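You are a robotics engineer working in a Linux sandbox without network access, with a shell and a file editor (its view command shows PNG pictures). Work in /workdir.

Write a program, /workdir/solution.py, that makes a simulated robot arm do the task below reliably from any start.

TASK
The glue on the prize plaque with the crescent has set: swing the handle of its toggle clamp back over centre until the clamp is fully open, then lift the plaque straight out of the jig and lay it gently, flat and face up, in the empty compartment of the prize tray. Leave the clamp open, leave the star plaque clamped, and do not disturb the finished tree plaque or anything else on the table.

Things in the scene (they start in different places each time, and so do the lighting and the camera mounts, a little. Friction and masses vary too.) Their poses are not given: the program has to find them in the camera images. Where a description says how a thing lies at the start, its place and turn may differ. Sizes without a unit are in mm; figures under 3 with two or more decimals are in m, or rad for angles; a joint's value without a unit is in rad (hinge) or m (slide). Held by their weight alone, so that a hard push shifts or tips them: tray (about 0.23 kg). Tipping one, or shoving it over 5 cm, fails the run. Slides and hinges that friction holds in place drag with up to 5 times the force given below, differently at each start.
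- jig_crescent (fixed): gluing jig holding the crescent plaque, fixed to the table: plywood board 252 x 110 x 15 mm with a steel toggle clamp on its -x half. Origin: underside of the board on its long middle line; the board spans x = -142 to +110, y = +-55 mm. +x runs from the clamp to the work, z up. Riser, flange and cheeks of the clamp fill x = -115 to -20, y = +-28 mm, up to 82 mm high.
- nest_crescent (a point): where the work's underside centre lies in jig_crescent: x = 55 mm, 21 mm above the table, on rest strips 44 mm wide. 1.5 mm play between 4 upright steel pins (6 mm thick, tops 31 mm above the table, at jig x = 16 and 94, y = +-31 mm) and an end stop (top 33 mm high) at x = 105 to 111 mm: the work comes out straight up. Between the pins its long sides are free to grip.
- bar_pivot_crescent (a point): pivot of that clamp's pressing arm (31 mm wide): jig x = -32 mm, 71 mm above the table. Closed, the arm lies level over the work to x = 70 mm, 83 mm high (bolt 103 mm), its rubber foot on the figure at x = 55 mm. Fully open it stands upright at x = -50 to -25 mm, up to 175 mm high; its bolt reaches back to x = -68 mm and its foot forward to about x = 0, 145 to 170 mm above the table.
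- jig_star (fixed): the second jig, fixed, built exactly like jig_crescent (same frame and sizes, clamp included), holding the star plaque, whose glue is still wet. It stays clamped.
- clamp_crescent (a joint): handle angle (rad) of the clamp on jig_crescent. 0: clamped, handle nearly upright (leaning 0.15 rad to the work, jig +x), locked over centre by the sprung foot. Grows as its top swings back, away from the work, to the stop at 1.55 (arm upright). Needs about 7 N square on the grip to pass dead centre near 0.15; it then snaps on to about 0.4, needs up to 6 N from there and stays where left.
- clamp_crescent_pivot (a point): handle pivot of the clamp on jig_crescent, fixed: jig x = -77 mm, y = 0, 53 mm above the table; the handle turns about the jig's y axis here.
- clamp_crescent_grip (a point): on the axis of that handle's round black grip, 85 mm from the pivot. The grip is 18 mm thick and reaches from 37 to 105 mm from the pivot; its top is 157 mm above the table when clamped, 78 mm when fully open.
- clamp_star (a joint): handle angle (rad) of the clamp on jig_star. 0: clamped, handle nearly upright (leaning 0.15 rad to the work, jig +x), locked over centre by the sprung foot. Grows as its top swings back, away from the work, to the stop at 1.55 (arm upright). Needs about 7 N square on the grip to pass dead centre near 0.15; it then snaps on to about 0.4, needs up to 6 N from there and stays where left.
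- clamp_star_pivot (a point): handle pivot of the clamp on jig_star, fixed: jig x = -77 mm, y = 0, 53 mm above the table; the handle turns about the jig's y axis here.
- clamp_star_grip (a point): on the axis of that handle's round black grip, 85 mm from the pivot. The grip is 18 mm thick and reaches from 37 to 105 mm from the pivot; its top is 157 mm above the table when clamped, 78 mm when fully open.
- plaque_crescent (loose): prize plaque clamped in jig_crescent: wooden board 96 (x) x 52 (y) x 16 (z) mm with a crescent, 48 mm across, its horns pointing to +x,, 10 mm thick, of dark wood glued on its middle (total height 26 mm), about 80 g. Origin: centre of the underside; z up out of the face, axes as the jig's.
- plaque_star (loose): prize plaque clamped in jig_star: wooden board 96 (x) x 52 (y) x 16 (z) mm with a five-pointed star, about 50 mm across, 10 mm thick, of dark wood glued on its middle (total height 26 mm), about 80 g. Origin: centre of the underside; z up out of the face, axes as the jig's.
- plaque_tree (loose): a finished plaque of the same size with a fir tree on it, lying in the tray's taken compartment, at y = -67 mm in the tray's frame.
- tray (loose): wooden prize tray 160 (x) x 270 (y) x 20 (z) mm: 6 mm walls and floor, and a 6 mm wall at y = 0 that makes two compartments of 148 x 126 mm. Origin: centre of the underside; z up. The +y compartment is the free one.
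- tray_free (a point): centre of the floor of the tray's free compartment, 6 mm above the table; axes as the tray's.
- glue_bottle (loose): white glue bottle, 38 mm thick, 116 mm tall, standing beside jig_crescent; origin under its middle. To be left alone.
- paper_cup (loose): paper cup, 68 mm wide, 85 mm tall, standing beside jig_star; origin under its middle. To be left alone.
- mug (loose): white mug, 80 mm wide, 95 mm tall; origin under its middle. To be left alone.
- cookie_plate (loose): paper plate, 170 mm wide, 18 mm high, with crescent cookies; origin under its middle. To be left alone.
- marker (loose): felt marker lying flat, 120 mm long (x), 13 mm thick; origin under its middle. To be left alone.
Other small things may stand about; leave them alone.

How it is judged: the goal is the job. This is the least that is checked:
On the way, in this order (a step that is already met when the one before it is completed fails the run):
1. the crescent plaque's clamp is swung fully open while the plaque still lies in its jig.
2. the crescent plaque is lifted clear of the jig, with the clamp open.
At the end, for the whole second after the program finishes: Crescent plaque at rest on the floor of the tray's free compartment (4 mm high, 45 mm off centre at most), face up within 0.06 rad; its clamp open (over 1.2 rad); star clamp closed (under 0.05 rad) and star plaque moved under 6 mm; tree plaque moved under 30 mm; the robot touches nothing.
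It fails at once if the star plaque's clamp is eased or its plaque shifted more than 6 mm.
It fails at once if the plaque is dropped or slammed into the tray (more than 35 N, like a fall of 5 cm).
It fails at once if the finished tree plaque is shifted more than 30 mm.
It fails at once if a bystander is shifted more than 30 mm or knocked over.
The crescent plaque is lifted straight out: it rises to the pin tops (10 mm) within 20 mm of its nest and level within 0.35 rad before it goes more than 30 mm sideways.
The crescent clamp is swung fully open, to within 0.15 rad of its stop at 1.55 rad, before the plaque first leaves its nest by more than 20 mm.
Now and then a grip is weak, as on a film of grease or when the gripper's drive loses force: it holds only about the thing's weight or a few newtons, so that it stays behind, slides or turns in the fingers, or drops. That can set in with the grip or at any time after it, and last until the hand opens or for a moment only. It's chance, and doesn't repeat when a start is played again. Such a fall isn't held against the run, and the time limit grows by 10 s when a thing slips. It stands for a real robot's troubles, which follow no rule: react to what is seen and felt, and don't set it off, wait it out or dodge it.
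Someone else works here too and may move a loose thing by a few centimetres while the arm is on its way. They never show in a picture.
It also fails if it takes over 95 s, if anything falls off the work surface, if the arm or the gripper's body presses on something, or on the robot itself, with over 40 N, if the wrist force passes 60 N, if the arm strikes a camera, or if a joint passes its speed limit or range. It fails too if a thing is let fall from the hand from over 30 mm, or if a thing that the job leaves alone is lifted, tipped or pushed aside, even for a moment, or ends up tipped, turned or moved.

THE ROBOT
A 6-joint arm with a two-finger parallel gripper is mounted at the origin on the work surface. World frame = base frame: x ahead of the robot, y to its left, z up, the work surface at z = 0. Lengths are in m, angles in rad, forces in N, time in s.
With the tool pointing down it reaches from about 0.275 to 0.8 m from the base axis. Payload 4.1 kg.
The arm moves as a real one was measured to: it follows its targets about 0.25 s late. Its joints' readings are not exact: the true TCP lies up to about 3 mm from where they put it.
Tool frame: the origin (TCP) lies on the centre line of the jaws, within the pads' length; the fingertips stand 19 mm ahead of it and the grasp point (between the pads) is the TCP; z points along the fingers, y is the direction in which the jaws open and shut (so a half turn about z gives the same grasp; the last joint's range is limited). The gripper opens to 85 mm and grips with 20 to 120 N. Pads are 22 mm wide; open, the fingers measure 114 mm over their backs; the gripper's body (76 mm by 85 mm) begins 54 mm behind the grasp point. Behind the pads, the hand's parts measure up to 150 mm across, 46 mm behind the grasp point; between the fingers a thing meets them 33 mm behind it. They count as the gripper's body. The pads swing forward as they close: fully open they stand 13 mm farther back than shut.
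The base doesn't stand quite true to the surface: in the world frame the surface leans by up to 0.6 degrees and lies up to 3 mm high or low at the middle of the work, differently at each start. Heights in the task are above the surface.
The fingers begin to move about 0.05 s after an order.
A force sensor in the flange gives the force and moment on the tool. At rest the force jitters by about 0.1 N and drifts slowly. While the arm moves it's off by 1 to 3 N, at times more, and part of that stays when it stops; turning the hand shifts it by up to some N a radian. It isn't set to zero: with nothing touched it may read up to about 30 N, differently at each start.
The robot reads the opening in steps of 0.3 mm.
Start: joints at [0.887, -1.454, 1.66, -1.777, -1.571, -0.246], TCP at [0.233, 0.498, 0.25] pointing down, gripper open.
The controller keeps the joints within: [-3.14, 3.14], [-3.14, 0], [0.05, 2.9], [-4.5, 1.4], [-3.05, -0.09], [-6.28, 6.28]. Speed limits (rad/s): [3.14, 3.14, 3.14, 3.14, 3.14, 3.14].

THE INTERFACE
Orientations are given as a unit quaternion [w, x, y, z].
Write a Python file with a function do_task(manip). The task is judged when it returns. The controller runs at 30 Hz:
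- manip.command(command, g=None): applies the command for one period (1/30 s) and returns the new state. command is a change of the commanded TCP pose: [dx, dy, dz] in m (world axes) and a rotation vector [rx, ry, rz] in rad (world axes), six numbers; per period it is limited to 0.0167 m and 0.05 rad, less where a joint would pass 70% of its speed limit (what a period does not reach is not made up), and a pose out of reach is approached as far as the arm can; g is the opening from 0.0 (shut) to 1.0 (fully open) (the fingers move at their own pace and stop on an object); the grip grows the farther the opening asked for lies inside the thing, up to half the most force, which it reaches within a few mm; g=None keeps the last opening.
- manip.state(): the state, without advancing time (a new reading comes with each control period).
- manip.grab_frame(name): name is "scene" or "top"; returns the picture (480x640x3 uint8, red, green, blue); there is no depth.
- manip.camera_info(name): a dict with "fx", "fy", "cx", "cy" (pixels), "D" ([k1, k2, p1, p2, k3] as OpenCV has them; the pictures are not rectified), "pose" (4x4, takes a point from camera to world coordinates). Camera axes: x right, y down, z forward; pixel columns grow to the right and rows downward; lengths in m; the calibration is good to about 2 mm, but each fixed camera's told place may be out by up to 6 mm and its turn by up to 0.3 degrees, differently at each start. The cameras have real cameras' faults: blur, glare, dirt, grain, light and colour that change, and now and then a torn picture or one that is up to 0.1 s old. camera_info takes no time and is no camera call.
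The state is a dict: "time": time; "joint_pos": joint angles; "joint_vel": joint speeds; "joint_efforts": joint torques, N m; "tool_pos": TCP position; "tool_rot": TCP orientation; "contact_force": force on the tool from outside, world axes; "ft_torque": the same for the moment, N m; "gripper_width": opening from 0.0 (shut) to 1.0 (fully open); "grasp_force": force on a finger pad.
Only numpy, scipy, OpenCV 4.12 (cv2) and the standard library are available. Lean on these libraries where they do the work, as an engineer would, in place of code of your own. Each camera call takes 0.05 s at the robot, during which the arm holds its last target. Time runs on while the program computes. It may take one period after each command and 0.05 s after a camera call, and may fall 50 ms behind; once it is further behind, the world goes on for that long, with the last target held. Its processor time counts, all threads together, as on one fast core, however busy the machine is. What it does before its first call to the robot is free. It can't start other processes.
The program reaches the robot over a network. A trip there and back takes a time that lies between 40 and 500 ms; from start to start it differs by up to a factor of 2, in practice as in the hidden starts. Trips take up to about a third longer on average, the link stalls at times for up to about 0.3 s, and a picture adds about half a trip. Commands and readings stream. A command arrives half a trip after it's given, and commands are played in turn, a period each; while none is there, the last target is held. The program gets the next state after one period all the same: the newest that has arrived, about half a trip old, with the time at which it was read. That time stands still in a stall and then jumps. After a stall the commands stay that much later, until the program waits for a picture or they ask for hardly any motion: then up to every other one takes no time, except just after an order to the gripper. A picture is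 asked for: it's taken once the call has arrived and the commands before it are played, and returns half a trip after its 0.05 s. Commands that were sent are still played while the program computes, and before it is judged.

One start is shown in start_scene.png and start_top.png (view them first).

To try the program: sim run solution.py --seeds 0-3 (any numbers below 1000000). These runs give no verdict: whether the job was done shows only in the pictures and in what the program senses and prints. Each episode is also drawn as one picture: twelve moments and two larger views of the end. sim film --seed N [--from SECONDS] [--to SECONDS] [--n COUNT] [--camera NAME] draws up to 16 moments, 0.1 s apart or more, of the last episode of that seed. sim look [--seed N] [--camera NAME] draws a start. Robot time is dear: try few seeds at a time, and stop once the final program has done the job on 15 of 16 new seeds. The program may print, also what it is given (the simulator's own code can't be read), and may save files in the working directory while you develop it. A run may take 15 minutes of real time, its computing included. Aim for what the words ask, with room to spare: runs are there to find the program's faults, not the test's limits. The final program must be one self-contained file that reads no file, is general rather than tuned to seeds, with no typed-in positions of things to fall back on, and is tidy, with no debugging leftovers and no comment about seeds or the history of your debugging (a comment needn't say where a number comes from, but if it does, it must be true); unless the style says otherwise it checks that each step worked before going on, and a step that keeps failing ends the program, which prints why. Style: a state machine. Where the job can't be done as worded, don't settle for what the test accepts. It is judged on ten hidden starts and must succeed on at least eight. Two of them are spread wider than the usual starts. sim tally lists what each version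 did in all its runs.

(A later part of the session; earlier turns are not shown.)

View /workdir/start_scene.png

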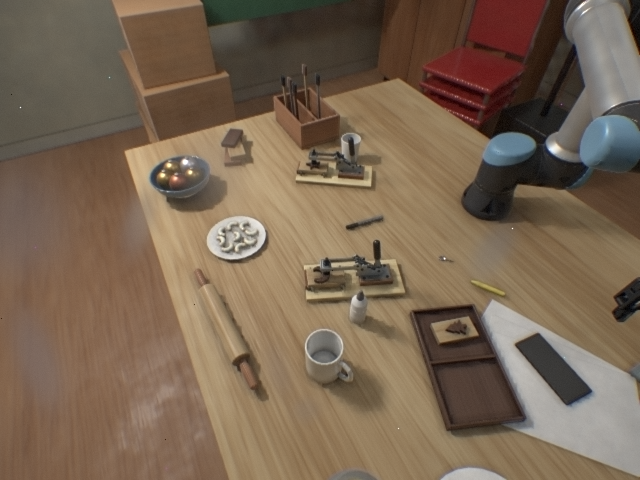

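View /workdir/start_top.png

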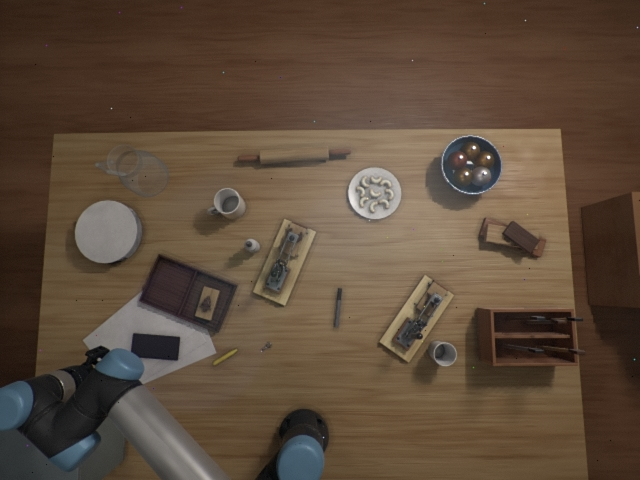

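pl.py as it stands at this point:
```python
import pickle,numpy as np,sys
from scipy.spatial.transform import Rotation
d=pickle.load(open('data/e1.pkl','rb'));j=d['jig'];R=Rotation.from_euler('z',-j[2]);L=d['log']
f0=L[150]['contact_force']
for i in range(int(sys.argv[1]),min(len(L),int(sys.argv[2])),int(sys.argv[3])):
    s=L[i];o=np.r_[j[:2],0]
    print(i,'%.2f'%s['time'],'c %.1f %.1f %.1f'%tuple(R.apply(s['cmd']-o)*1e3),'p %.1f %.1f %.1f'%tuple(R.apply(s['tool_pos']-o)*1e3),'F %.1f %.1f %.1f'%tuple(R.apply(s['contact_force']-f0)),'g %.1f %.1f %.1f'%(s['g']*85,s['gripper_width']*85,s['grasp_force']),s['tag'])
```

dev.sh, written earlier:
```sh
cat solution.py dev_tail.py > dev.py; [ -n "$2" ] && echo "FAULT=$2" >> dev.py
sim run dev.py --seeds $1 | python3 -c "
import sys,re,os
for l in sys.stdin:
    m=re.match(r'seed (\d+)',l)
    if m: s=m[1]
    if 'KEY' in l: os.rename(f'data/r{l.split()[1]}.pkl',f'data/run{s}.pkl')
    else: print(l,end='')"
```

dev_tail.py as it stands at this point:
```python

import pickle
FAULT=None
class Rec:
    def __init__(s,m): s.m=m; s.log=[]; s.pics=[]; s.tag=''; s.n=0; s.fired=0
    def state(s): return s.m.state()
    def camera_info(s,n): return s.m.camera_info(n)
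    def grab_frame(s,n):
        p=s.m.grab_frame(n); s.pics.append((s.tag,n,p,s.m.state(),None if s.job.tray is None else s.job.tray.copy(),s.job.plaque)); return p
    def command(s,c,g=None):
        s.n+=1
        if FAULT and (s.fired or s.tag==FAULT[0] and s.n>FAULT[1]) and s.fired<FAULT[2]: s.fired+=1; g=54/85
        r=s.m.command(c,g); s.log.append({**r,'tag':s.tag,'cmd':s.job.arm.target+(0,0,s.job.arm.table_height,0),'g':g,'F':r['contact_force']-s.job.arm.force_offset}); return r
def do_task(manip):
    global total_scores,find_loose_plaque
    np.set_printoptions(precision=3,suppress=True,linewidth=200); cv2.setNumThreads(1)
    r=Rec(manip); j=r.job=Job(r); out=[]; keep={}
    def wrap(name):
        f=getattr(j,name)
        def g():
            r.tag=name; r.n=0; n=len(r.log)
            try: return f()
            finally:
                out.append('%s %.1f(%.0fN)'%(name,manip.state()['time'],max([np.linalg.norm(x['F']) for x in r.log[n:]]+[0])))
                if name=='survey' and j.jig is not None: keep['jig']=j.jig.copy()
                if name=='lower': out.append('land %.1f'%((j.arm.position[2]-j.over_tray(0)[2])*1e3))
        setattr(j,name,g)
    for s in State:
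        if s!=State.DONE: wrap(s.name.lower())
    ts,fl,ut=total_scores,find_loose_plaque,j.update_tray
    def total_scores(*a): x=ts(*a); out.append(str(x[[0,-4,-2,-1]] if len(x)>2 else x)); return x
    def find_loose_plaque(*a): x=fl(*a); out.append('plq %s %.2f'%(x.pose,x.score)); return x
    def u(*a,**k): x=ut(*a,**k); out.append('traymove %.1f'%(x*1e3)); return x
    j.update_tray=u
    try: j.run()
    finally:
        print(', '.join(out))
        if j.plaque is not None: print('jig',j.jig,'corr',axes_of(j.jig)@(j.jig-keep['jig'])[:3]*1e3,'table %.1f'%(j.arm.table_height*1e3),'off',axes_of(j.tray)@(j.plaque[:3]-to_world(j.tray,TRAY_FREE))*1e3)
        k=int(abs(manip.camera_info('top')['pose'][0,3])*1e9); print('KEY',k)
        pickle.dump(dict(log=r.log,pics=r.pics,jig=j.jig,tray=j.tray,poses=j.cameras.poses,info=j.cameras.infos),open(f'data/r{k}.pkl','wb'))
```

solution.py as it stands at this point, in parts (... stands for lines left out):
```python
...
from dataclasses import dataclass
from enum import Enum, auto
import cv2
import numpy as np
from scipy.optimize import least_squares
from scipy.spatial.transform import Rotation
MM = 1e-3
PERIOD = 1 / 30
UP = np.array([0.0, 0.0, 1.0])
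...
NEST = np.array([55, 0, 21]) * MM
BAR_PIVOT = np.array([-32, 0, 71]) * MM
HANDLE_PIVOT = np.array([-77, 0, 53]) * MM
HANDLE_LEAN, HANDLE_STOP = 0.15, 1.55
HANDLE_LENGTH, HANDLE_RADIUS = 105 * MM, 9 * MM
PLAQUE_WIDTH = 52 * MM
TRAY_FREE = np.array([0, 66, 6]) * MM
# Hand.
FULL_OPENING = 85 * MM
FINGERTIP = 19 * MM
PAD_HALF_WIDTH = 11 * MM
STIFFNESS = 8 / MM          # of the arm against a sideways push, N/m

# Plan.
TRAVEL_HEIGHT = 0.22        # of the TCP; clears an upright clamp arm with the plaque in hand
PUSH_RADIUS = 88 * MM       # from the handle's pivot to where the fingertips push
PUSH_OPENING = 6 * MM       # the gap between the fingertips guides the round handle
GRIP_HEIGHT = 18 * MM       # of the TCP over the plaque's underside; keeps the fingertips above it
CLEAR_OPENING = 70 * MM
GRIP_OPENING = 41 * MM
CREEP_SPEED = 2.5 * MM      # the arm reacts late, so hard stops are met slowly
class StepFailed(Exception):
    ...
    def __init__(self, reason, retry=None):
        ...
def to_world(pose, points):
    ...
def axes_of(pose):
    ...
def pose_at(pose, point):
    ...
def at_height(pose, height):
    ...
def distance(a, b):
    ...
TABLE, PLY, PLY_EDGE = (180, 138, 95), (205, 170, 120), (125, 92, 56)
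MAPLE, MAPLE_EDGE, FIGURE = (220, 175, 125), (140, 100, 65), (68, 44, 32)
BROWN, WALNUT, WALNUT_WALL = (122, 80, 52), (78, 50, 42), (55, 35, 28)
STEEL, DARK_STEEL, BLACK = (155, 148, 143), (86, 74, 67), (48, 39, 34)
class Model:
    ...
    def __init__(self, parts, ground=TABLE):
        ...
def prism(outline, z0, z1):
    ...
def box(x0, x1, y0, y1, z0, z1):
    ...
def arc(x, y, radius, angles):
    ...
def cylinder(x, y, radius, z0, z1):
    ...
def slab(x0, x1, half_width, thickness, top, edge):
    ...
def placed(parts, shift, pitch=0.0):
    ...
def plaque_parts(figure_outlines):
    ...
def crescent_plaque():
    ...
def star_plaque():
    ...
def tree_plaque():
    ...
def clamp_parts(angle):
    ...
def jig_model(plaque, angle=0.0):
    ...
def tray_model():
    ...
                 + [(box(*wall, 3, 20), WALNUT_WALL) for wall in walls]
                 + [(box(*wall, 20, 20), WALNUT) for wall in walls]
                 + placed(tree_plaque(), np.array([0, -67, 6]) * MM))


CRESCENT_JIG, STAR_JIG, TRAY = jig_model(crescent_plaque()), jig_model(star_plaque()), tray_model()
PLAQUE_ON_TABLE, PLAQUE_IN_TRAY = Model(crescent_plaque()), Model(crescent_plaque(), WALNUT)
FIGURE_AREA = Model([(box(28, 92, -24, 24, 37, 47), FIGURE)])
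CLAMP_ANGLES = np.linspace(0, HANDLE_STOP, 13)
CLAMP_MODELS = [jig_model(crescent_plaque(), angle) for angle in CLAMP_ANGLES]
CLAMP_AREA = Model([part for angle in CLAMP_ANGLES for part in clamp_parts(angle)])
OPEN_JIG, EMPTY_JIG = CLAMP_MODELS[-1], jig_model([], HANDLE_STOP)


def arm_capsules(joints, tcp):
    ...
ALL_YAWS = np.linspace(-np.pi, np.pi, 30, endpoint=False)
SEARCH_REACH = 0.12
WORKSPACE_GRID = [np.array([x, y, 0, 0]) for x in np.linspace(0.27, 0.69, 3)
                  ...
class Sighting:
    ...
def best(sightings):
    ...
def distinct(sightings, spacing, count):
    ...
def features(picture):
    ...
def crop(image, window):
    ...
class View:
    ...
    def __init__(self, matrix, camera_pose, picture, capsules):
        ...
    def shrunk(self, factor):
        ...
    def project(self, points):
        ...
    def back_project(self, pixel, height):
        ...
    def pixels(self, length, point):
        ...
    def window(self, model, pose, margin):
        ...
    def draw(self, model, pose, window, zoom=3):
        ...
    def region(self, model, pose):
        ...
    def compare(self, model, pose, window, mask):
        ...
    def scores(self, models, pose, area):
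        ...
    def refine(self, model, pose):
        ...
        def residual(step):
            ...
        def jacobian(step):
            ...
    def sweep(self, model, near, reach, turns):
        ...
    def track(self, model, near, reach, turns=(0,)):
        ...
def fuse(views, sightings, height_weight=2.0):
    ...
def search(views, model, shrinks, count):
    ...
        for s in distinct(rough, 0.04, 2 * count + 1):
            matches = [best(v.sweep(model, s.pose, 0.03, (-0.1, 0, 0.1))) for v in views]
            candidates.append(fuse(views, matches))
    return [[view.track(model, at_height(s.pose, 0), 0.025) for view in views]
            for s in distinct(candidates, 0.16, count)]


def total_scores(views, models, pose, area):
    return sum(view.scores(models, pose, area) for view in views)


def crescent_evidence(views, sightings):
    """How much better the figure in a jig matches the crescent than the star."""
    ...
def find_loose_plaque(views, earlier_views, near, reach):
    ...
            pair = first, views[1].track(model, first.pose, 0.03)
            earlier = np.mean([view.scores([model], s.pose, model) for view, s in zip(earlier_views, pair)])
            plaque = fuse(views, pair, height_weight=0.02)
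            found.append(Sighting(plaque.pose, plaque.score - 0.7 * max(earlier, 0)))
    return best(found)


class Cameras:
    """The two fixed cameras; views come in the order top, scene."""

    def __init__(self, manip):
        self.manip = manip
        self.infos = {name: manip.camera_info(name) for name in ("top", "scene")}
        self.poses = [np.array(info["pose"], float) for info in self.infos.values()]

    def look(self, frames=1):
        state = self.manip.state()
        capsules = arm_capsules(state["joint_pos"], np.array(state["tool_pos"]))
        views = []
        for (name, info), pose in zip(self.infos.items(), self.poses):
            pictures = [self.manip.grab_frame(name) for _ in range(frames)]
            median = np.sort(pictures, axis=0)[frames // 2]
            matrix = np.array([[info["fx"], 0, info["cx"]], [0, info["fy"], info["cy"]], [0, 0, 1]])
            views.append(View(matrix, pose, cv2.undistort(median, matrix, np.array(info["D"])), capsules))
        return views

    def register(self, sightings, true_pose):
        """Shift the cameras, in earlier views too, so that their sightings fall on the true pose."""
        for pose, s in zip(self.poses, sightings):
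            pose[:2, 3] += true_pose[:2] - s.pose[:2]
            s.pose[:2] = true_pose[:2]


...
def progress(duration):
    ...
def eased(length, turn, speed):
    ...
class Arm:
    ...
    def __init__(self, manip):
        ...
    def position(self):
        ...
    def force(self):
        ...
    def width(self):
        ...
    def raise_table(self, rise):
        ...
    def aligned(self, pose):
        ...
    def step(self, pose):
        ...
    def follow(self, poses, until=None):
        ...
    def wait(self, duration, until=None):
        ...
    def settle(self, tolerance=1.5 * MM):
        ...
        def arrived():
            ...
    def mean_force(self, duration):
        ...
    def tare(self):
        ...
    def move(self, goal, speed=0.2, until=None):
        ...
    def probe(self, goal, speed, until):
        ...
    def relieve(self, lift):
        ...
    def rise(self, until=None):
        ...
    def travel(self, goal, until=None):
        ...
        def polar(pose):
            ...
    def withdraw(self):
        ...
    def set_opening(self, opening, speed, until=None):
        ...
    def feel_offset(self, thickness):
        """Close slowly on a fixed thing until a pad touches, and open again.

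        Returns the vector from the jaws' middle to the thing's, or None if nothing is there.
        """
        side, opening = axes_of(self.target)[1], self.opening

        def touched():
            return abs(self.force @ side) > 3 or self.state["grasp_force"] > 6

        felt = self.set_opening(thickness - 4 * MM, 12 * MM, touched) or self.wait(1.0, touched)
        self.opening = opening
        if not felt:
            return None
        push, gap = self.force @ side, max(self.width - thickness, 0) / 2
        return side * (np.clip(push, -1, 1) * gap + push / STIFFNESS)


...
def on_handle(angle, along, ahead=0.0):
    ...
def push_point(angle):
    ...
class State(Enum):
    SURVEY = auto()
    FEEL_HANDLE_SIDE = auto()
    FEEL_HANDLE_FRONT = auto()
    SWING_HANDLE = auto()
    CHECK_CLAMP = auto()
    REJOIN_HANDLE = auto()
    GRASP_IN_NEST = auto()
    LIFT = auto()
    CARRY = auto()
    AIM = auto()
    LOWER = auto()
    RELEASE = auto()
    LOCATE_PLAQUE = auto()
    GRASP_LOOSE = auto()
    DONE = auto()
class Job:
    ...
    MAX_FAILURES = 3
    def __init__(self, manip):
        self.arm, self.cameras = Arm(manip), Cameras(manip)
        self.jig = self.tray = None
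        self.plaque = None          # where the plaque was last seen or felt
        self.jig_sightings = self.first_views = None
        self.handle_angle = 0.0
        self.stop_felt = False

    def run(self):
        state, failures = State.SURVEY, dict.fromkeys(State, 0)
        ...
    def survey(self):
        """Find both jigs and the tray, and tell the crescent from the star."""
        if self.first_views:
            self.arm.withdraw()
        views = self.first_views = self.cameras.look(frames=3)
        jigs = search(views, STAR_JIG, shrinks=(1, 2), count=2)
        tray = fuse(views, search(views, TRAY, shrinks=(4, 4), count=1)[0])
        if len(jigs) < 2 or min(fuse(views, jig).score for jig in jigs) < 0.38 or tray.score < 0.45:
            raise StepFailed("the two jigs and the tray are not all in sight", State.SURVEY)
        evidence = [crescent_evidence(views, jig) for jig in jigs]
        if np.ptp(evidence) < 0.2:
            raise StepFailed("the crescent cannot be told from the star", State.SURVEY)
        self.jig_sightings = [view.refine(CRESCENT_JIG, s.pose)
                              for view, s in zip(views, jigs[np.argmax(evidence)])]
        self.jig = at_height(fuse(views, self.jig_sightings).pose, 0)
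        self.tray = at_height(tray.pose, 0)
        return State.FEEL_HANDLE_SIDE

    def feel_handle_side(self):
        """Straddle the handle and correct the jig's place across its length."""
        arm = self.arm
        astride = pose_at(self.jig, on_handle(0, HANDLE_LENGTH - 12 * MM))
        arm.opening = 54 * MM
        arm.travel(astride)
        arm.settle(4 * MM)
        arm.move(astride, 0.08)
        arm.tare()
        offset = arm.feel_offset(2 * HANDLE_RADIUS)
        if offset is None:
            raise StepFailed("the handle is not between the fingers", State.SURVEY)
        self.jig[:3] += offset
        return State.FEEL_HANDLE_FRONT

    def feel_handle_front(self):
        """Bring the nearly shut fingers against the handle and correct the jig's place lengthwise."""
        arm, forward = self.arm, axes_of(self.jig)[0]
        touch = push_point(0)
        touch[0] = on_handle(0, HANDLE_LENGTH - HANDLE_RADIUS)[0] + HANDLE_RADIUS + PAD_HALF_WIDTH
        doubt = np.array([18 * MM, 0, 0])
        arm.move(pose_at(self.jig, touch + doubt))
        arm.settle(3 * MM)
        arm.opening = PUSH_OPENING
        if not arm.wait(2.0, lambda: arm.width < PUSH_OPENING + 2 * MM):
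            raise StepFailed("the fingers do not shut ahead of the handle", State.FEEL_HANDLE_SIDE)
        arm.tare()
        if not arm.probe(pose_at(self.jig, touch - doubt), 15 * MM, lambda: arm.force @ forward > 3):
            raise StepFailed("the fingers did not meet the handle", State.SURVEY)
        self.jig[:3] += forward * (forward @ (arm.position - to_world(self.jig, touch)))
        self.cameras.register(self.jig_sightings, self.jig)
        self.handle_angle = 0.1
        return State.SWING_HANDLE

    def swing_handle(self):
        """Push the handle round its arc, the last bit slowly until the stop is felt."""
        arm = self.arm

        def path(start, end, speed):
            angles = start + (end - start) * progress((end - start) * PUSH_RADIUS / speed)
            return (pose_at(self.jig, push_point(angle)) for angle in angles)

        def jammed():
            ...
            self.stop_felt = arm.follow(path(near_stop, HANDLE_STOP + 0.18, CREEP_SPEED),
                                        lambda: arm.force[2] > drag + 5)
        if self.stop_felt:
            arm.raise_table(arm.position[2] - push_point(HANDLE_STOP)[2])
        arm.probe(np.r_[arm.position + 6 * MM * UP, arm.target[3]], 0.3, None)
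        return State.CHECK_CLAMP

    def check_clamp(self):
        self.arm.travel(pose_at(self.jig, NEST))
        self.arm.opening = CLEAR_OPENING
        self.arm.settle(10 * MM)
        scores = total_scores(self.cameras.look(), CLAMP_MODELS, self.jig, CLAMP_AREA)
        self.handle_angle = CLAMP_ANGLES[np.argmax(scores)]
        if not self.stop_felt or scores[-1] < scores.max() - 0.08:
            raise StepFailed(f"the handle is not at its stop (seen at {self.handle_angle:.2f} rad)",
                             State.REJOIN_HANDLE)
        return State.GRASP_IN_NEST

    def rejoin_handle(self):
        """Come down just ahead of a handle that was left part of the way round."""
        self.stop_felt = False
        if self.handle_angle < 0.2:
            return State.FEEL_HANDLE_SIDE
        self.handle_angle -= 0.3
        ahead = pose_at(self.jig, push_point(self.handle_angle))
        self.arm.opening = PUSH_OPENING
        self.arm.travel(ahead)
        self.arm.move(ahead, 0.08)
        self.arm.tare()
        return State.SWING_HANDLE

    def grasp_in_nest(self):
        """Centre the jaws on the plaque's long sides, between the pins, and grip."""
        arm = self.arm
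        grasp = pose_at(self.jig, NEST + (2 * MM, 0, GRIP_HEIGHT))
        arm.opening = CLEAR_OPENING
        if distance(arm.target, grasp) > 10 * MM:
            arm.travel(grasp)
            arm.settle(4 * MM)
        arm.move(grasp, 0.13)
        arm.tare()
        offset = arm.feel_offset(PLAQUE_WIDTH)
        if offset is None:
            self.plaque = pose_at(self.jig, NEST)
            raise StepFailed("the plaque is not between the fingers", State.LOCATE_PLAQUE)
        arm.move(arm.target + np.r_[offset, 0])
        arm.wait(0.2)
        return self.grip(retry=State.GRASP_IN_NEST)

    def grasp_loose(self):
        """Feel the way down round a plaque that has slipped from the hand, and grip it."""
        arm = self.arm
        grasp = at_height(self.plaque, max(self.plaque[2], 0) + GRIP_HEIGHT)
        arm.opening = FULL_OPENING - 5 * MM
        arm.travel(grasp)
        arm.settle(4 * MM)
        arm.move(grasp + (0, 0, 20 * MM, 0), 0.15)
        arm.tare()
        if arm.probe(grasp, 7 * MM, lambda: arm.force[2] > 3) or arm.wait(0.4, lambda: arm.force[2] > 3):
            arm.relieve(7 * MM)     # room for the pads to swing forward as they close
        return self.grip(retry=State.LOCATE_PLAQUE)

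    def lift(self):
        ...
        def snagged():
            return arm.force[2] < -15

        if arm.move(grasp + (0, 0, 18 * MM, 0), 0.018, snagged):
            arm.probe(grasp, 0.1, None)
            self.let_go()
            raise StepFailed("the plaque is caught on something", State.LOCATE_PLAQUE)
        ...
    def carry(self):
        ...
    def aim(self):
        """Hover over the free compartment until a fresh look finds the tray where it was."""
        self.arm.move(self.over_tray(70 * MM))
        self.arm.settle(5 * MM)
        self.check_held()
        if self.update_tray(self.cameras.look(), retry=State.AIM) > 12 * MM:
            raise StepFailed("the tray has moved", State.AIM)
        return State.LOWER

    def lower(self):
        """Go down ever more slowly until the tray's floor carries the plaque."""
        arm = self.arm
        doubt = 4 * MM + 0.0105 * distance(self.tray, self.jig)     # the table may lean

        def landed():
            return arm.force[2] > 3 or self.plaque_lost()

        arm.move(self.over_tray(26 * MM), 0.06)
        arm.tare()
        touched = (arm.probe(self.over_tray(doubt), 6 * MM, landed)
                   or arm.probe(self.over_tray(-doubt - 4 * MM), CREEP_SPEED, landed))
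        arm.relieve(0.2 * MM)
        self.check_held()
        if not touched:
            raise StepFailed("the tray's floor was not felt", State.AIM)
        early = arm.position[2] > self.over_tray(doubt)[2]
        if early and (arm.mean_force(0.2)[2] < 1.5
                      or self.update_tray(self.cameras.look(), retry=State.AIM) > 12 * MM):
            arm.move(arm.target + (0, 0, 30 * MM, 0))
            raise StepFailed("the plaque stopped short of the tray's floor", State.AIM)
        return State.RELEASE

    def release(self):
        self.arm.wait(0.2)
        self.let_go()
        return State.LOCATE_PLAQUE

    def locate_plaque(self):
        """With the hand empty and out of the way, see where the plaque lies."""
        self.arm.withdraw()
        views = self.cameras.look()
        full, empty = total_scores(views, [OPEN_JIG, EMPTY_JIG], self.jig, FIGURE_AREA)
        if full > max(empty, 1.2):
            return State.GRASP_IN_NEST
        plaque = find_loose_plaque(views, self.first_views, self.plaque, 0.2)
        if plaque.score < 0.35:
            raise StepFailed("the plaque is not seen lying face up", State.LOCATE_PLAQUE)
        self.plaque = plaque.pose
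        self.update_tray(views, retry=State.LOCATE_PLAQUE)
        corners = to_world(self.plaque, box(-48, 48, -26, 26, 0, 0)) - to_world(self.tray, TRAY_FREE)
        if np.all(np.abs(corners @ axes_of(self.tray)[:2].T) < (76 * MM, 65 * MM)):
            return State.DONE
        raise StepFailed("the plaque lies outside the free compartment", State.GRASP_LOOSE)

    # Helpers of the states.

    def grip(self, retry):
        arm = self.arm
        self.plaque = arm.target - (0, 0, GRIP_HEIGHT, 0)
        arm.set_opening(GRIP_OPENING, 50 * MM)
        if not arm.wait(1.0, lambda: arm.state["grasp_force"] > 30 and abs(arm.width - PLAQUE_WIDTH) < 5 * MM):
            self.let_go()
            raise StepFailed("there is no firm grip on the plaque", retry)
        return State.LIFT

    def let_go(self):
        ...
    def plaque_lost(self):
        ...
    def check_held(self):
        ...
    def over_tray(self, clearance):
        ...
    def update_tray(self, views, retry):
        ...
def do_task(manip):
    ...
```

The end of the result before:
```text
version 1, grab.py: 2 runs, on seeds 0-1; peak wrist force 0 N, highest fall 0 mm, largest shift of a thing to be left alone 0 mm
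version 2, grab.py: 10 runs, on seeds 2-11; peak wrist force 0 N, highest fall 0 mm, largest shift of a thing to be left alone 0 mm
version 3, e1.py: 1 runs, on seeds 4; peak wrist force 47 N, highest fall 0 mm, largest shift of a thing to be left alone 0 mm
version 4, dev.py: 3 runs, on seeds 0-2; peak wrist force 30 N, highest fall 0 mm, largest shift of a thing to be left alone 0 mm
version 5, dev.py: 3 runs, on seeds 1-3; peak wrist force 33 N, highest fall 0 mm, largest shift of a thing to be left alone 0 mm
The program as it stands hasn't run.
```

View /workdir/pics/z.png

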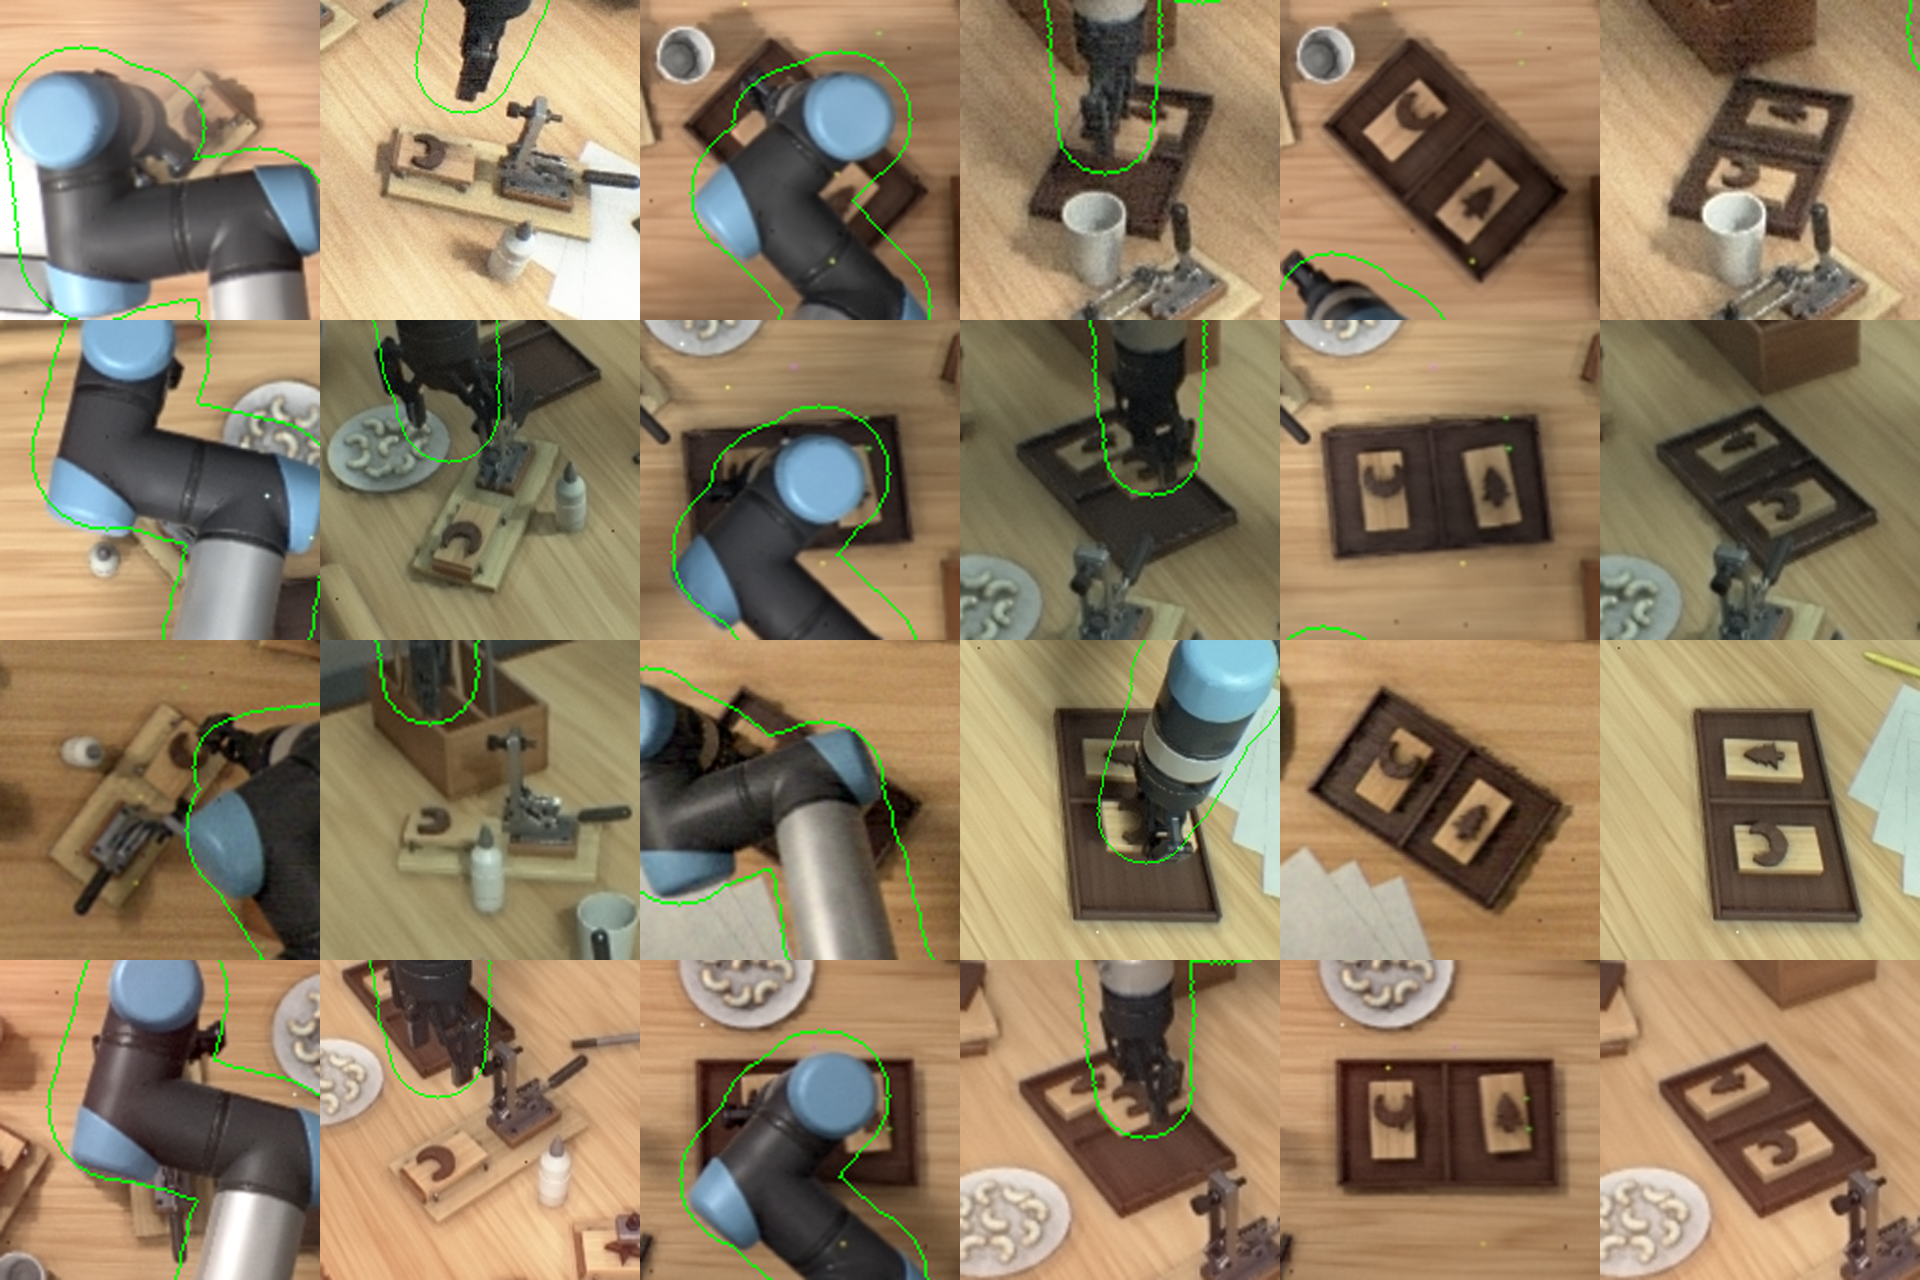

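```bash
cd /workdir; cat > pl.py <<'E'
import pickle,numpy as np,sys
from scipy.spatial.transform import Rotation
d=pickle.load(open(f'data/run{sys.argv[1]}.pkl','rb'));j=d['jig'];R=Rotation.from_euler('z',-j[3]);o=np.r_[j[:2],0]
L=[x for x in d['log'] if x['tag'] in sys.argv[2].split(',')]
for s in eval('L['+sys.argv[3]+']'):
    print('%.2f'%s['time'],'c %.1f %.1f %.1f'%tuple(R.apply(s['cmd'][:3]-o)*1e3),'p %.1f %.1f %.1f'%tuple(R.apply(s['tool_pos']-o)*1e3),'F %.1f %.1f %.1f'%tuple(R.apply(s['F'])),'g %.1f %.1f %.1f'%(s['g']*85,s['gripper_width']*85,s['grasp_force']),s['tag'][:6])
E
python3 pl.py 2 grasp_in_nest,lift 95:195:3; echo; python3 pl.py 0 lower,release -50::3
```

```text
36.21 c 57.0 -0.0 33.0 p 57.0 0.0 33.0 F 0.4 0.5 -0.0 g 57.4 59.9 0.0 grasp_
36.30 c 57.0 -0.0 33.0 p 57.0 0.0 33.0 F 0.5 0.3 -0.1 g 56.2 58.9 0.0 grasp_
36.39 c 57.0 -0.0 33.0 p 57.0 0.0 33.0 F 0.4 0.6 -0.3 g 55.1 58.0 0.0 grasp_
36.52 c 57.0 -0.0 33.0 p 57.0 0.0 33.0 F 0.3 0.3 -0.2 g 53.9 56.4 0.0 grasp_
36.62 c 57.0 -0.0 33.0 p 57.0 0.0 33.0 F 0.2 0.3 0.0 g 52.7 55.4 0.0 grasp_
36.71 c 57.0 -0.0 33.0 p 57.0 0.0 33.0 F 0.3 0.4 0.4 g 51.5 54.5 0.1 grasp_
36.81 c 57.0 -0.0 33.0 p 57.0 0.0 33.0 F 0.3 0.8 0.5 g 50.4 53.2 0.1 grasp_
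36.88 c 57.0 -0.0 33.0 p 57.0 0.0 33.0 F 0.6 1.3 0.3 g 49.2 52.2 0.1 grasp_
36.99 c 57.0 -0.0 33.0 p 57.0 0.0 33.1 F -2.1 1.4 3.7 g 70.0 51.3 22.3 grasp_
37.10 c 57.0 0.1 33.0 p 57.0 0.0 33.3 F -3.6 1.5 7.5 g 70.0 50.6 51.6 grasp_
37.20 c 57.0 0.1 33.0 p 57.0 0.0 33.4 F -3.9 1.8 7.3 g 70.0 50.3 60.9 grasp_
37.27 c 57.0 0.1 33.0 p 57.0 0.0 33.1 F 0.0 1.3 0.1 g 65.2 58.6 0.0 grasp_
37.40 c 57.0 0.1 33.0 p 57.0 0.1 33.0 F -0.2 1.2 0.4 g 60.3 70.1 0.0 grasp_
37.50 c 57.0 0.1 33.0 p 57.0 0.1 33.0 F 0.2 1.0 0.3 g 55.5 67.2 0.0 grasp_
37.59 c 57.0 0.1 33.0 p 57.0 0.1 33.0 F 0.2 0.9 0.4 g 50.7 62.7 0.0 grasp_
37.59 c 57.0 0.1 33.0 p 57.0 0.1 33.0 F 0.2 0.9 0.4 g 45.8 62.7 0.0 grasp_
37.82 c 57.0 0.1 33.0 p 57.0 0.1 33.0 F 0.1 1.0 0.6 g 41.0 53.8 0.0 grasp_
37.89 c 57.0 0.1 33.0 p 57.0 0.1 33.0 F 0.2 0.9 0.5 g 41.0 53.8 0.0 grasp_
38.00 c 57.0 0.1 33.0 p 57.1 0.1 33.1 F -7.2 2.7 20.8 g 41.0 50.6 42.5 grasp_
38.09 c 57.0 0.1 33.2 p 57.1 0.1 33.3 F -3.6 1.6 6.9 g 41.0 50.3 61.1 lift
38.21 c 57.0 0.1 34.2 p 57.1 0.1 33.3 F -3.6 1.8 6.8 g 41.0 50.3 61.1 lift
38.32 c 57.0 0.1 35.9 p 57.1 0.1 33.3 F -3.6 1.7 6.9 g 41.0 50.3 61.1 lift
38.38 c 57.0 0.1 38.1 p 57.1 0.1 33.3 F -3.5 1.7 7.1 g 41.0 50.3 61.1 lift
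38.50 c 57.0 0.1 40.6 p 57.1 0.1 33.4 F -2.7 1.4 5.3 g 41.0 50.3 61.2 lift
38.62 c 57.0 0.1 43.3 p 57.0 0.1 33.5 F 0.4 1.0 -0.8 g 41.0 50.3 62.2 lift
38.69 c 57.0 0.1 45.8 p 56.9 0.2 34.0 F 0.1 0.7 -0.8 g 41.0 50.3 62.3 lift
38.82 c 57.0 0.1 48.0 p 56.9 0.2 35.8 F -0.4 0.9 -1.2 g 41.0 50.3 62.3 lift
38.92 c 57.0 0.1 49.7 p 56.9 0.2 37.7 F 0.2 0.3 -0.7 g 41.0 50.3 62.3 lift
39.02 c 57.0 0.1 50.7 p 56.9 0.2 40.0 F 0.2 0.2 -0.8 g 41.0 50.3 62.3 lift
39.08 c 57.0 0.1 51.7 p 57.0 0.2 41.6 F 0.1 0.3 -1.5 g 41.0 50.3 62.3 lift
39.21 c 57.0 0.1 62.1 p 57.0 0.2 44.6 F -0.1 -0.0 -0.9 g 41.0 50.3 62.3 lift
39.31 c 57.0 0.1 82.1 p 57.0 0.2 46.8 F 0.3 -0.4 -1.1 g 41.0 50.3 62.3 lift
39.39 c 57.0 0.1 108.3 p 57.0 0.2 48.3 F 0.4 -0.0 -0.4 g 41.0 50.3 62.3 lift
39.52 c 57.0 0.1 137.3 p 56.9 0.2 50.7 F 0.2 0.5 -2.0 g 41.0 50.3 62.3 lift

51.62 c 406.1 -375.0 22.4 p 405.1 -373.9 23.6 F 0.6 0.5 0.2 g 41.0 50.3 62.2 lower
51.71 c 406.1 -375.0 22.1 p 405.1 -373.9 23.4 F 0.6 0.2 -0.2 g 41.0 50.3 62.2 lower
51.78 c 406.1 -375.0 21.9 p 405.1 -373.9 23.2 F 0.8 0.3 -0.0 g 41.0 50.3 62.2 lower
51.91 c 406.1 -375.0 21.6 p 405.1 -373.9 22.9 F 0.3 -0.1 0.4 g 41.0 50.3 62.2 lower
51.99 c 406.1 -375.0 21.4 p 405.1 -373.9 22.8 F 0.2 -0.4 3.2 g 41.0 50.3 62.5 lower
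52.11 c 406.1 -375.0 23.0 p 405.3 -373.9 22.7 F -1.0 -0.4 6.4 g 41.0 50.3 62.9 releas
52.22 c 406.1 -375.0 23.0 p 405.5 -373.9 22.7 F -1.4 -0.1 9.7 g 41.0 50.3 63.3 releas
52.31 c 406.1 -375.0 23.0 p 405.6 -373.9 22.6 F -2.0 -0.4 12.7 g 42.6 50.3 63.6 releas
52.38 c 406.1 -375.0 23.0 p 405.7 -374.0 22.6 F -2.8 -0.4 15.5 g 45.1 50.3 63.9 releas
52.51 c 406.1 -375.0 23.0 p 405.6 -374.0 22.7 F 2.1 -0.6 4.6 g 47.5 50.3 62.8 releas
52.62 c 406.1 -375.0 23.0 p 405.3 -374.0 22.8 F 1.3 -0.2 1.3 g 49.9 50.3 62.4 releas
52.72 c 406.1 -375.0 23.0 p 405.2 -373.9 22.8 F 1.0 -0.0 0.1 g 52.4 50.3 62.2 releas
52.80 c 406.1 -375.0 23.0 p 405.1 -373.9 22.9 F 1.0 0.1 -0.3 g 56.0 50.3 62.2 releas
52.91 c 406.1 -375.0 23.0 p 405.1 -373.9 22.9 F 1.2 -0.2 -0.7 g 62.0 51.0 42.7 releas
53.02 c 406.1 -375.0 23.0 p 405.1 -373.9 22.9 F 0.8 0.0 0.6 g 68.0 53.2 0.0 releas
53.07 c 406.1 -375.0 23.0 p 405.1 -373.9 23.0 F 0.8 0.2 0.7 g 70.0 55.1 0.0 releas
53.22 c 406.1 -375.0 23.0 p 405.1 -374.0 23.0 F 1.3 0.0 0.8 g 70.0 63.7 0.0 releas
```

```bash
cd /workdir; python3 - <<'E'
s=open('solution.py').read()
def rep(a,b):
    global s
    assert s.count(a)==1,(s.count(a),a); s=s.replace(a,b)
def blk(a,b,new):
    global s
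    i=s.index(a); j=s.index(b,i); s=s[:i]+new+s[j:]
rep('TRAVEL_HEIGHT = 0.22 ','TRAVEL_HEIGHT = 0.23 ')
rep('FIGURE_AREA = Model([(box(28, 92, -24, 24, 37, 47), FIGURE)])','''FIGURE_BOX = [(box(-27, 37, -22, 22, 16, 26), FIGURE)]
FIGURE_AREA, NESTED_FIGURE_AREA = Model(FIGURE_BOX), Model(placed(FIGURE_BOX, NEST))''')
blk('def total_scores','class Cameras','''def mean_scores(views, sightings, models, area):
    """Each model's score over an area, where each view has its sighting, averaged over the views."""
    return np.mean([view.scores(models, s.pose, area) for view, s in zip(views, sightings)], axis=0)


def find_loose_plaque(views, earlier_views, near, reach):
    """Score and sightings of the crescent plaque lying face up near a pose.

    A match counts for less if it is there in the earlier views as well.
    """
    found = []
    for model in (PLAQUE_ON_TABLE, PLAQUE_IN_TRAY):
        for rough in distinct(views[0].sweep(model, at_height(near, 0.01), reach, ALL_YAWS), 0.008, 5):
            first = views[0].refine(model, rough.pose)
            pair = first, views[1].track(model, first.pose, 0.03)
            whole, face = (mean_scores(views, pair, [model], area)[0] for area in (model, FIGURE_AREA))
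            earlier = mean_scores(earlier_views, pair, [model], model)[0]
            found.append(((whole + face) / 2 - 0.7 * max(earlier, 0), pair))
    return max(found, key=lambda match: match[0])


''')
rep('''        self.poses = [np.array(info["pose"], float) for info in self.infos.values()]
''','''        self.landmarks = {}         # name: (best known pose, sighting in each view)
''')
rep('for (name, info), pose in zip(self.infos.items(), self.poses):','for name, info in self.infos.items():')
rep('''            views.append(View(matrix, pose, cv2.undistort(median, matrix, np.array(info["D"])), capsules))
''','''            picture = cv2.undistort(median, matrix, np.array(info["D"]))
            views.append(View(matrix, np.array(info["pose"]), picture, capsules))
''')
blk('    def register(','\n\n# ------','''    def corrected(self, sightings):
        """The sightings less the errors that their cameras show at the nearby landmarks."""
        marks = self.landmarks.values()
        weights = [(distance(pose, sightings[0].pose) + 0.02) ** -3 for pose, _ in marks]
        errors = np.average([[s.pose - pose for s in seen] for pose, seen in marks], 0, weights)
        return [Sighting(s.pose - error * (1, 1, 0, 0), s.score) for s, error in zip(sightings, errors)]
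''')
rep('''        side, opening = axes_of(self.target)[1], self.opening
''','''        side = axes_of(self.target)[1]
''')
rep('''        self.opening = opening
        if not felt''','''        self.opening = self.width + 10 * MM
        if not felt''')
rep('until a pad touches, and open again.','until a pad touches, and ease off again.')
rep('''        self.jig = self.tray = None
''','''        self.jig = self.star_jig = self.tray = None
''')
rep('''        self.stop_felt = False

    def run''','''        self.stop_felt = False
        self.held_width = PLAQUE_WIDTH

    def run''')
blk('        tray = fuse(views, search(','        return State.FEEL_HANDLE_SIDE','''        tray, = search(views, TRAY, shrinks=(4, 4), count=1)
        if len(jigs) < 2 or min(fuse(views, thing).score for thing in (*jigs, tray)) < 0.42:
            raise StepFailed("the two jigs and the tray are not all in sight", State.SURVEY)

        def crescent_lead(jig):
            return np.subtract(*mean_scores(views, jig, [CRESCENT_JIG, STAR_JIG], NESTED_FIGURE_AREA))

        star, crescent = sorted(jigs, key=crescent_lead)
        if crescent_lead(crescent) < max(crescent_lead(star) + 0.15, 0):
            raise StepFailed("the crescent cannot be told from the star", State.SURVEY)
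        self.jig_sightings = [view.refine(CRESCENT_JIG, s.pose) for view, s in zip(views, crescent)]
        self.jig, self.star_jig, self.tray = (at_height(fuse(views, thing).pose, 0)
                                              for thing in (self.jig_sightings, star, tray))
        self.cameras.landmarks.update(star=(self.star_jig, star), tray=(self.tray, tray))
''')
rep('self.cameras.register(self.jig_sightings, self.jig)','self.cameras.landmarks.update(crescent=(self.jig, self.jig_sightings))')
blk('    def check_clamp','        self.handle_angle = CLAMP','''    def check_clamp(self):
        """The stop must have been felt, and the cameras must agree."""
        self.arm.withdraw()
        scores = mean_scores(self.cameras.look(), self.jig_sightings, CLAMP_MODELS, CLAMP_AREA)
''')
rep('scores.max() - 0.08','scores.max() - 0.04')
rep('''        if distance(arm.target, grasp) > 10 * MM:
            arm.travel(grasp)
            arm.settle(4 * MM)
''','''        arm.travel(grasp)
        arm.settle(4 * MM)
''')
blk('        grasp = at_height(self.plaque, max','        return self.grip(retry=State.LOCATE','''        grasp = self.grasp_clear_of_clamps()
        arm.opening = CLEAR_OPENING + 5 * MM
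        arm.travel(grasp)
        arm.settle(8 * MM)
        arm.move(grasp + (0, 0, 14 * MM, 0), 0.15)
        arm.tare()
        if arm.probe(grasp - (0, 0, 22 * MM, 0), 7 * MM, lambda: arm.force[2] > 3):
            arm.relieve(8 * MM)     # room for the pads to swing forward as they close
        else:
            arm.probe(grasp - (0, 0, 6 * MM, 0), 0.1, None)
        arm.settle()
''')
rep('''            raise StepFailed("the tray has moved", State.AIM)
''','''            raise StepFailed("the tray has moved", State.AIM)
        held_by_figure = self.arm.width < self.held_width - 1.5 * MM    # it has slid down the pads
        self.arm.move(self.over_tray(40 * MM if held_by_figure else 26 * MM), 0.06)
''')
blk('        arm.move(self.over_tray(26','        self.let_go()\n        return State.LOCATE','''        arm.tare()
        touched = arm.target[2] > self.over_tray(doubt)[2] and arm.probe(self.over_tray(doubt), 5 * MM, landed)
        touched = touched or arm.probe(self.over_tray(-doubt - 8 * MM), CREEP_SPEED, landed)
        early = arm.position[2] > self.over_tray(doubt / 2)[2]
        arm.relieve(0.2 * MM)
        firm = arm.wait(0.6, lambda: arm.force[2] > 5)
        self.check_held()
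        if not touched:
            raise StepFailed("the tray's floor was not felt", State.AIM)
        if not firm:
            raise StepFailed("what was felt is not the tray's floor", State.LOWER)
        if early and self.update_tray(self.cameras.look(), retry=State.AIM) > 15 * MM:
            arm.move(arm.target + (0, 0, 30 * MM, 0))
            raise StepFailed("the tray has moved under the plaque", State.AIM)
        return State.RELEASE

    def release(self):
''')
blk('        full, empty =','        self.update_tray(views','''        full, empty = mean_scores(views, self.jig_sightings, [OPEN_JIG, EMPTY_JIG], NESTED_FIGURE_AREA)
        if full > max(empty, 0.65):
            return State.GRASP_IN_NEST
        score, sightings = find_loose_plaque(views, self.first_views, self.plaque, 0.25)
        if score < 0.35:
            raise StepFailed("the plaque is not seen lying face up", State.LOCATE_PLAQUE)
        self.plaque = fuse(views, self.cameras.corrected(sightings), height_weight=0.02).pose
''')
rep('''    def grip(self, retry):''','''    def grasp_clear_of_clamps(self):
        """The grasp nearest the loose plaque's middle at which the hand meets neither clamp."""
        points = np.vstack([to_world(self.jig, OPEN_JIG.points), to_world(self.star_jig, STAR_JIG.points)])
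        middle = at_height(self.plaque, max(self.plaque[2], 0) + GRIP_HEIGHT)
        for shift in np.array([0, 10, -10, 20, -20]) * MM:
            grasp = pose_at(middle, (shift, 0, 0))
            x, y, z = axes_of(grasp) @ (points - grasp[:3]).T
            knuckles = (abs(x) < 25 * MM) & (abs(y) < 78 * MM) & (z > 15 * MM)
            body = (abs(x) < 44 * MM) & (abs(y) < 48 * MM) & (z > 45 * MM)
            if not np.any(knuckles | body):
                return grasp
        raise StepFailed("the plaque lies too close to a clamp to be gripped")

    def grip(self, retry):''')
rep('arm.set_opening(GRIP_OPENING, 50 * MM)','arm.set_opening(GRIP_OPENING, 25 * MM)')
rep('''plaque", retry)
''','''plaque", retry)
        self.held_width = arm.width
''')
open('solution.py','w').write(s)
s=open('dev_tail.py').read()
s=s.replace('total_scores','mean_scores').replace("out.append(str(x[[0,-4,-2,-1]] if len(x)>2 else x))","len(x)>1 and r.tag!='survey' and out.append(str(x[[0,-4,-2,-1]] if len(x)>2 else x))").replace("out.append('plq %s %.2f'%(x.pose,x.score))","out.append('plq %.2f %s'%(x[0],fuse(a[0],j.cameras.corrected(x[1]),.02).pose))").replace('poses=j.cameras.poses,','')
open('dev_tail.py','w').write(s)
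E
bash dev.sh 5-11
```

```text
seed 5: ran (59.94 s, 5.55 s of it while the program computed)
  peaks (forces smoothed over 0.04 s; joint_speed as a share of its limit): {'wrist_N': 18.56, 'joint_speed': 0.31}
  printed:
    Done: the clamp is open and the crescent plaque lies in the tray.
    survey 6.6(0N), feel_handle_side 14.2(6N), feel_handle_front 17.5(11N), swing_handle 27.8(14N), [0.157 0.318 0.438 0.576], check_clamp 30.7(19N), grasp_in_nest 37.9(9N), lift 39.8(7N), carry 42.0(3N), traymove 5.7, aim 44.0(3N), lower 53.3(6N), land -2.8, release 54.5(11N), [-0.171 -0.031], plq 0.78 [ 0.621 -0.01   0.003 -0.414], traymove 5.8, locate_plaque 58.5(3N)
    jig [ 0.5    0.399  0.    -0.34 ] corr [-1.622  1.147  0.   ] table -0.3 off [ 1.844 -5.902 -3.252]
seed 6: ran (55.86 s, 5.66 s of it while the program computed)
  peaks (forces smoothed over 0.04 s; joint_speed as a share of its limit): {'wrist_N': 16.28, 'joint_speed': 0.48}
  printed:
    Done: the clamp is open and the crescent plaque lies in the tray.
    survey 6.3(0N), feel_handle_side 13.5(7N), feel_handle_front 16.8(11N), swing_handle 26.3(11N), [0.137 0.318 0.476 0.628], check_clamp 28.8(15N), grasp_in_nest 35.8(8N), lift 37.7(8N), carry 39.6(4N), traymove 0.6, aim 41.5(4N), lower 49.5(6N), land 0.3, release 50.6(17N), [-0.19  -0.087], plq 0.76 [0.57  0.069 0.01  0.564], traymove 0.8, locate_plaque 54.4(3N)
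    jig [ 0.522  0.349  0.    -0.199] corr [0.607 1.286 0.   ] table 1.1 off [-1.122 -0.884  4.233]
seed 7: ran (60.98 s, 5.52 s of it while the program computed)
  peaks (forces smoothed over 0.04 s; joint_speed as a share of its limit): {'wrist_N': 16.05, 'joint_speed': 0.43}
  printed:
    Done: the clamp is open and the crescent plaque lies in the tray.
    survey 6.3(0N), feel_handle_side 14.0(5N), feel_handle_front 17.2(15N), swing_handle 27.2(11N), [0.151 0.292 0.462 0.676], check_clamp 30.1(17N), grasp_in_nest 37.2(10N), lift 39.1(6N), carry 42.0(4N), traymove 0.8, aim 44.2(4N), lower 54.6(6N), land -4.5, release 55.7(10N), [-0.144 -0.036], plq 0.76 [ 0.477 -0.287  0.008 -0.367], traymove 1.1, locate_plaque 59.5(3N)
    jig [ 0.571  0.299  0.    -0.439] corr [3.11  1.591 0.   ] table 0.4 off [-1.667  0.302  1.527]
seed 8: ran (60.45 s, 5.58 s of it while the program computed)
  peaks (forces smoothed over 0.04 s; joint_speed as a share of its limit): {'wrist_N': 29.5, 'joint_speed': 0.47}
  printed:
    Done: the clamp is open and the crescent plaque lies in the tray.
    survey 6.5(0N), feel_handle_side 15.6(6N), feel_handle_front 19.1(22N), swing_handle 29.9(18N), [0.248 0.457 0.474 0.588], check_clamp 32.4(30N), grasp_in_nest 39.3(16N), lift 41.2(8N), carry 43.4(7N), traymove 6.3, aim 45.5(6N), lower 53.9(6N), land -1.0, release 54.9(10N), [0.071 0.16 ], plq 0.79 [ 0.64   0.056  0.01  -0.358], traymove 5.9, locate_plaque 59.0(3N)
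    jig [ 0.373 -0.281  0.     0.455] corr [-2.472  1.45   0.   ] table -1.9 off [5.563 4.386 4.433]
seed 9: ran (59.18 s, 5.93 s of it while the program computed)
  peaks (forces smoothed over 0.04 s; joint_speed as a share of its limit): {'wrist_N': 33.23, 'joint_speed': 0.36}
  printed:
    Done: the clamp is open and the crescent plaque lies in the tray.
    survey 6.8(0N), feel_handle_side 13.4(4N), feel_handle_front 17.0(7N), swing_handle 28.6(25N), [0.265 0.484 0.604 0.687], check_clamp 31.1(33N), grasp_in_nest 38.1(12N), lift 40.0(7N), carry 43.3(5N), traymove 7.0, aim 45.2(6N), lower 53.0(6N), land 2.8, release 53.9(8N), [-0.144  0.102], plq 0.75 [ 0.615 -0.344  0.001 -0.67 ], traymove 7.1, locate_plaque 57.6(4N)
    jig [0.525 0.336 0.    0.441] corr [-4.435 -0.971  0.   ] table -3.9 off [-6.133 -0.566 -4.812]
seed 10: ran (57.81 s, 5.89 s of it while the program computed)
  peaks (forces smoothed over 0.04 s; joint_speed as a share of its limit): {'wrist_N': 29.18, 'joint_speed': 0.41}
  printed:
    Done: the clamp is open and the crescent plaque lies in the tray.
    survey 6.4(0N), feel_handle_side 13.6(5N), feel_handle_front 16.9(31N), swing_handle 26.5(17N), [0.137 0.248 0.406 0.618], check_clamp 29.1(21N), grasp_in_nest 36.0(12N), lift 37.9(7N), carry 40.7(4N), traymove 1.3, aim 42.5(3N), lower 51.8(6N), land -1.9, release 52.7(10N), [-0.096 -0.004], plq 0.84 [ 0.564 -0.234  0.009 -0.251], traymove 1.1, locate_plaque 56.4(3N)
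    jig [ 0.482  0.365  0.    -0.565] corr [-0.164 -2.283  0.   ] table 1.1 off [-0.511  3.939  3.223]
seed 11: ran (62.12 s, 5.97 s of it while the program computed)
  peaks (forces smoothed over 0.04 s; joint_speed as a share of its limit): {'wrist_N': 22.16, 'joint_speed': 0.45}
  printed:
    Done: the clamp is open and the crescent plaque lies in the tray.
    survey 7.0(0N), feel_handle_side 15.4(4N), feel_handle_front 19.0(18N), swing_handle 31.0(14N), [0.168 0.326 0.477 0.72 ], check_clamp 33.4(23N), grasp_in_nest 40.3(12N), lift 42.2(10N), carry 44.9(4N), traymove 1.0, aim 47.1(3N), lower 55.7(6N), land -1.0, release 56.8(21N), [0.019 0.344], plq 0.71 [0.464 0.168 0.009 0.023], traymove 1.8, locate_plaque 60.6(3N)
    jig [ 0.452 -0.284  0.    -0.746] corr [0.016 2.127 0.   ] table -5.6 off [-2.362 -1.356  2.82 ]
seed 5 drawn, picture: /workdir/pics/film_26_5.png
seed 6 drawn, picture: /workdir/pics/film_26_6.png
seed 7 drawn, picture: /workdir/pics/film_26_7.png
seed 8 drawn, picture: /workdir/pics/film_26_8.png
seed 9 drawn, picture: /workdir/pics/film_26_9.png
seed 10 drawn, picture: /workdir/pics/film_26_10.png
seed 11 drawn, picture: /workdir/pics/film_26_11.png
7 run
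```

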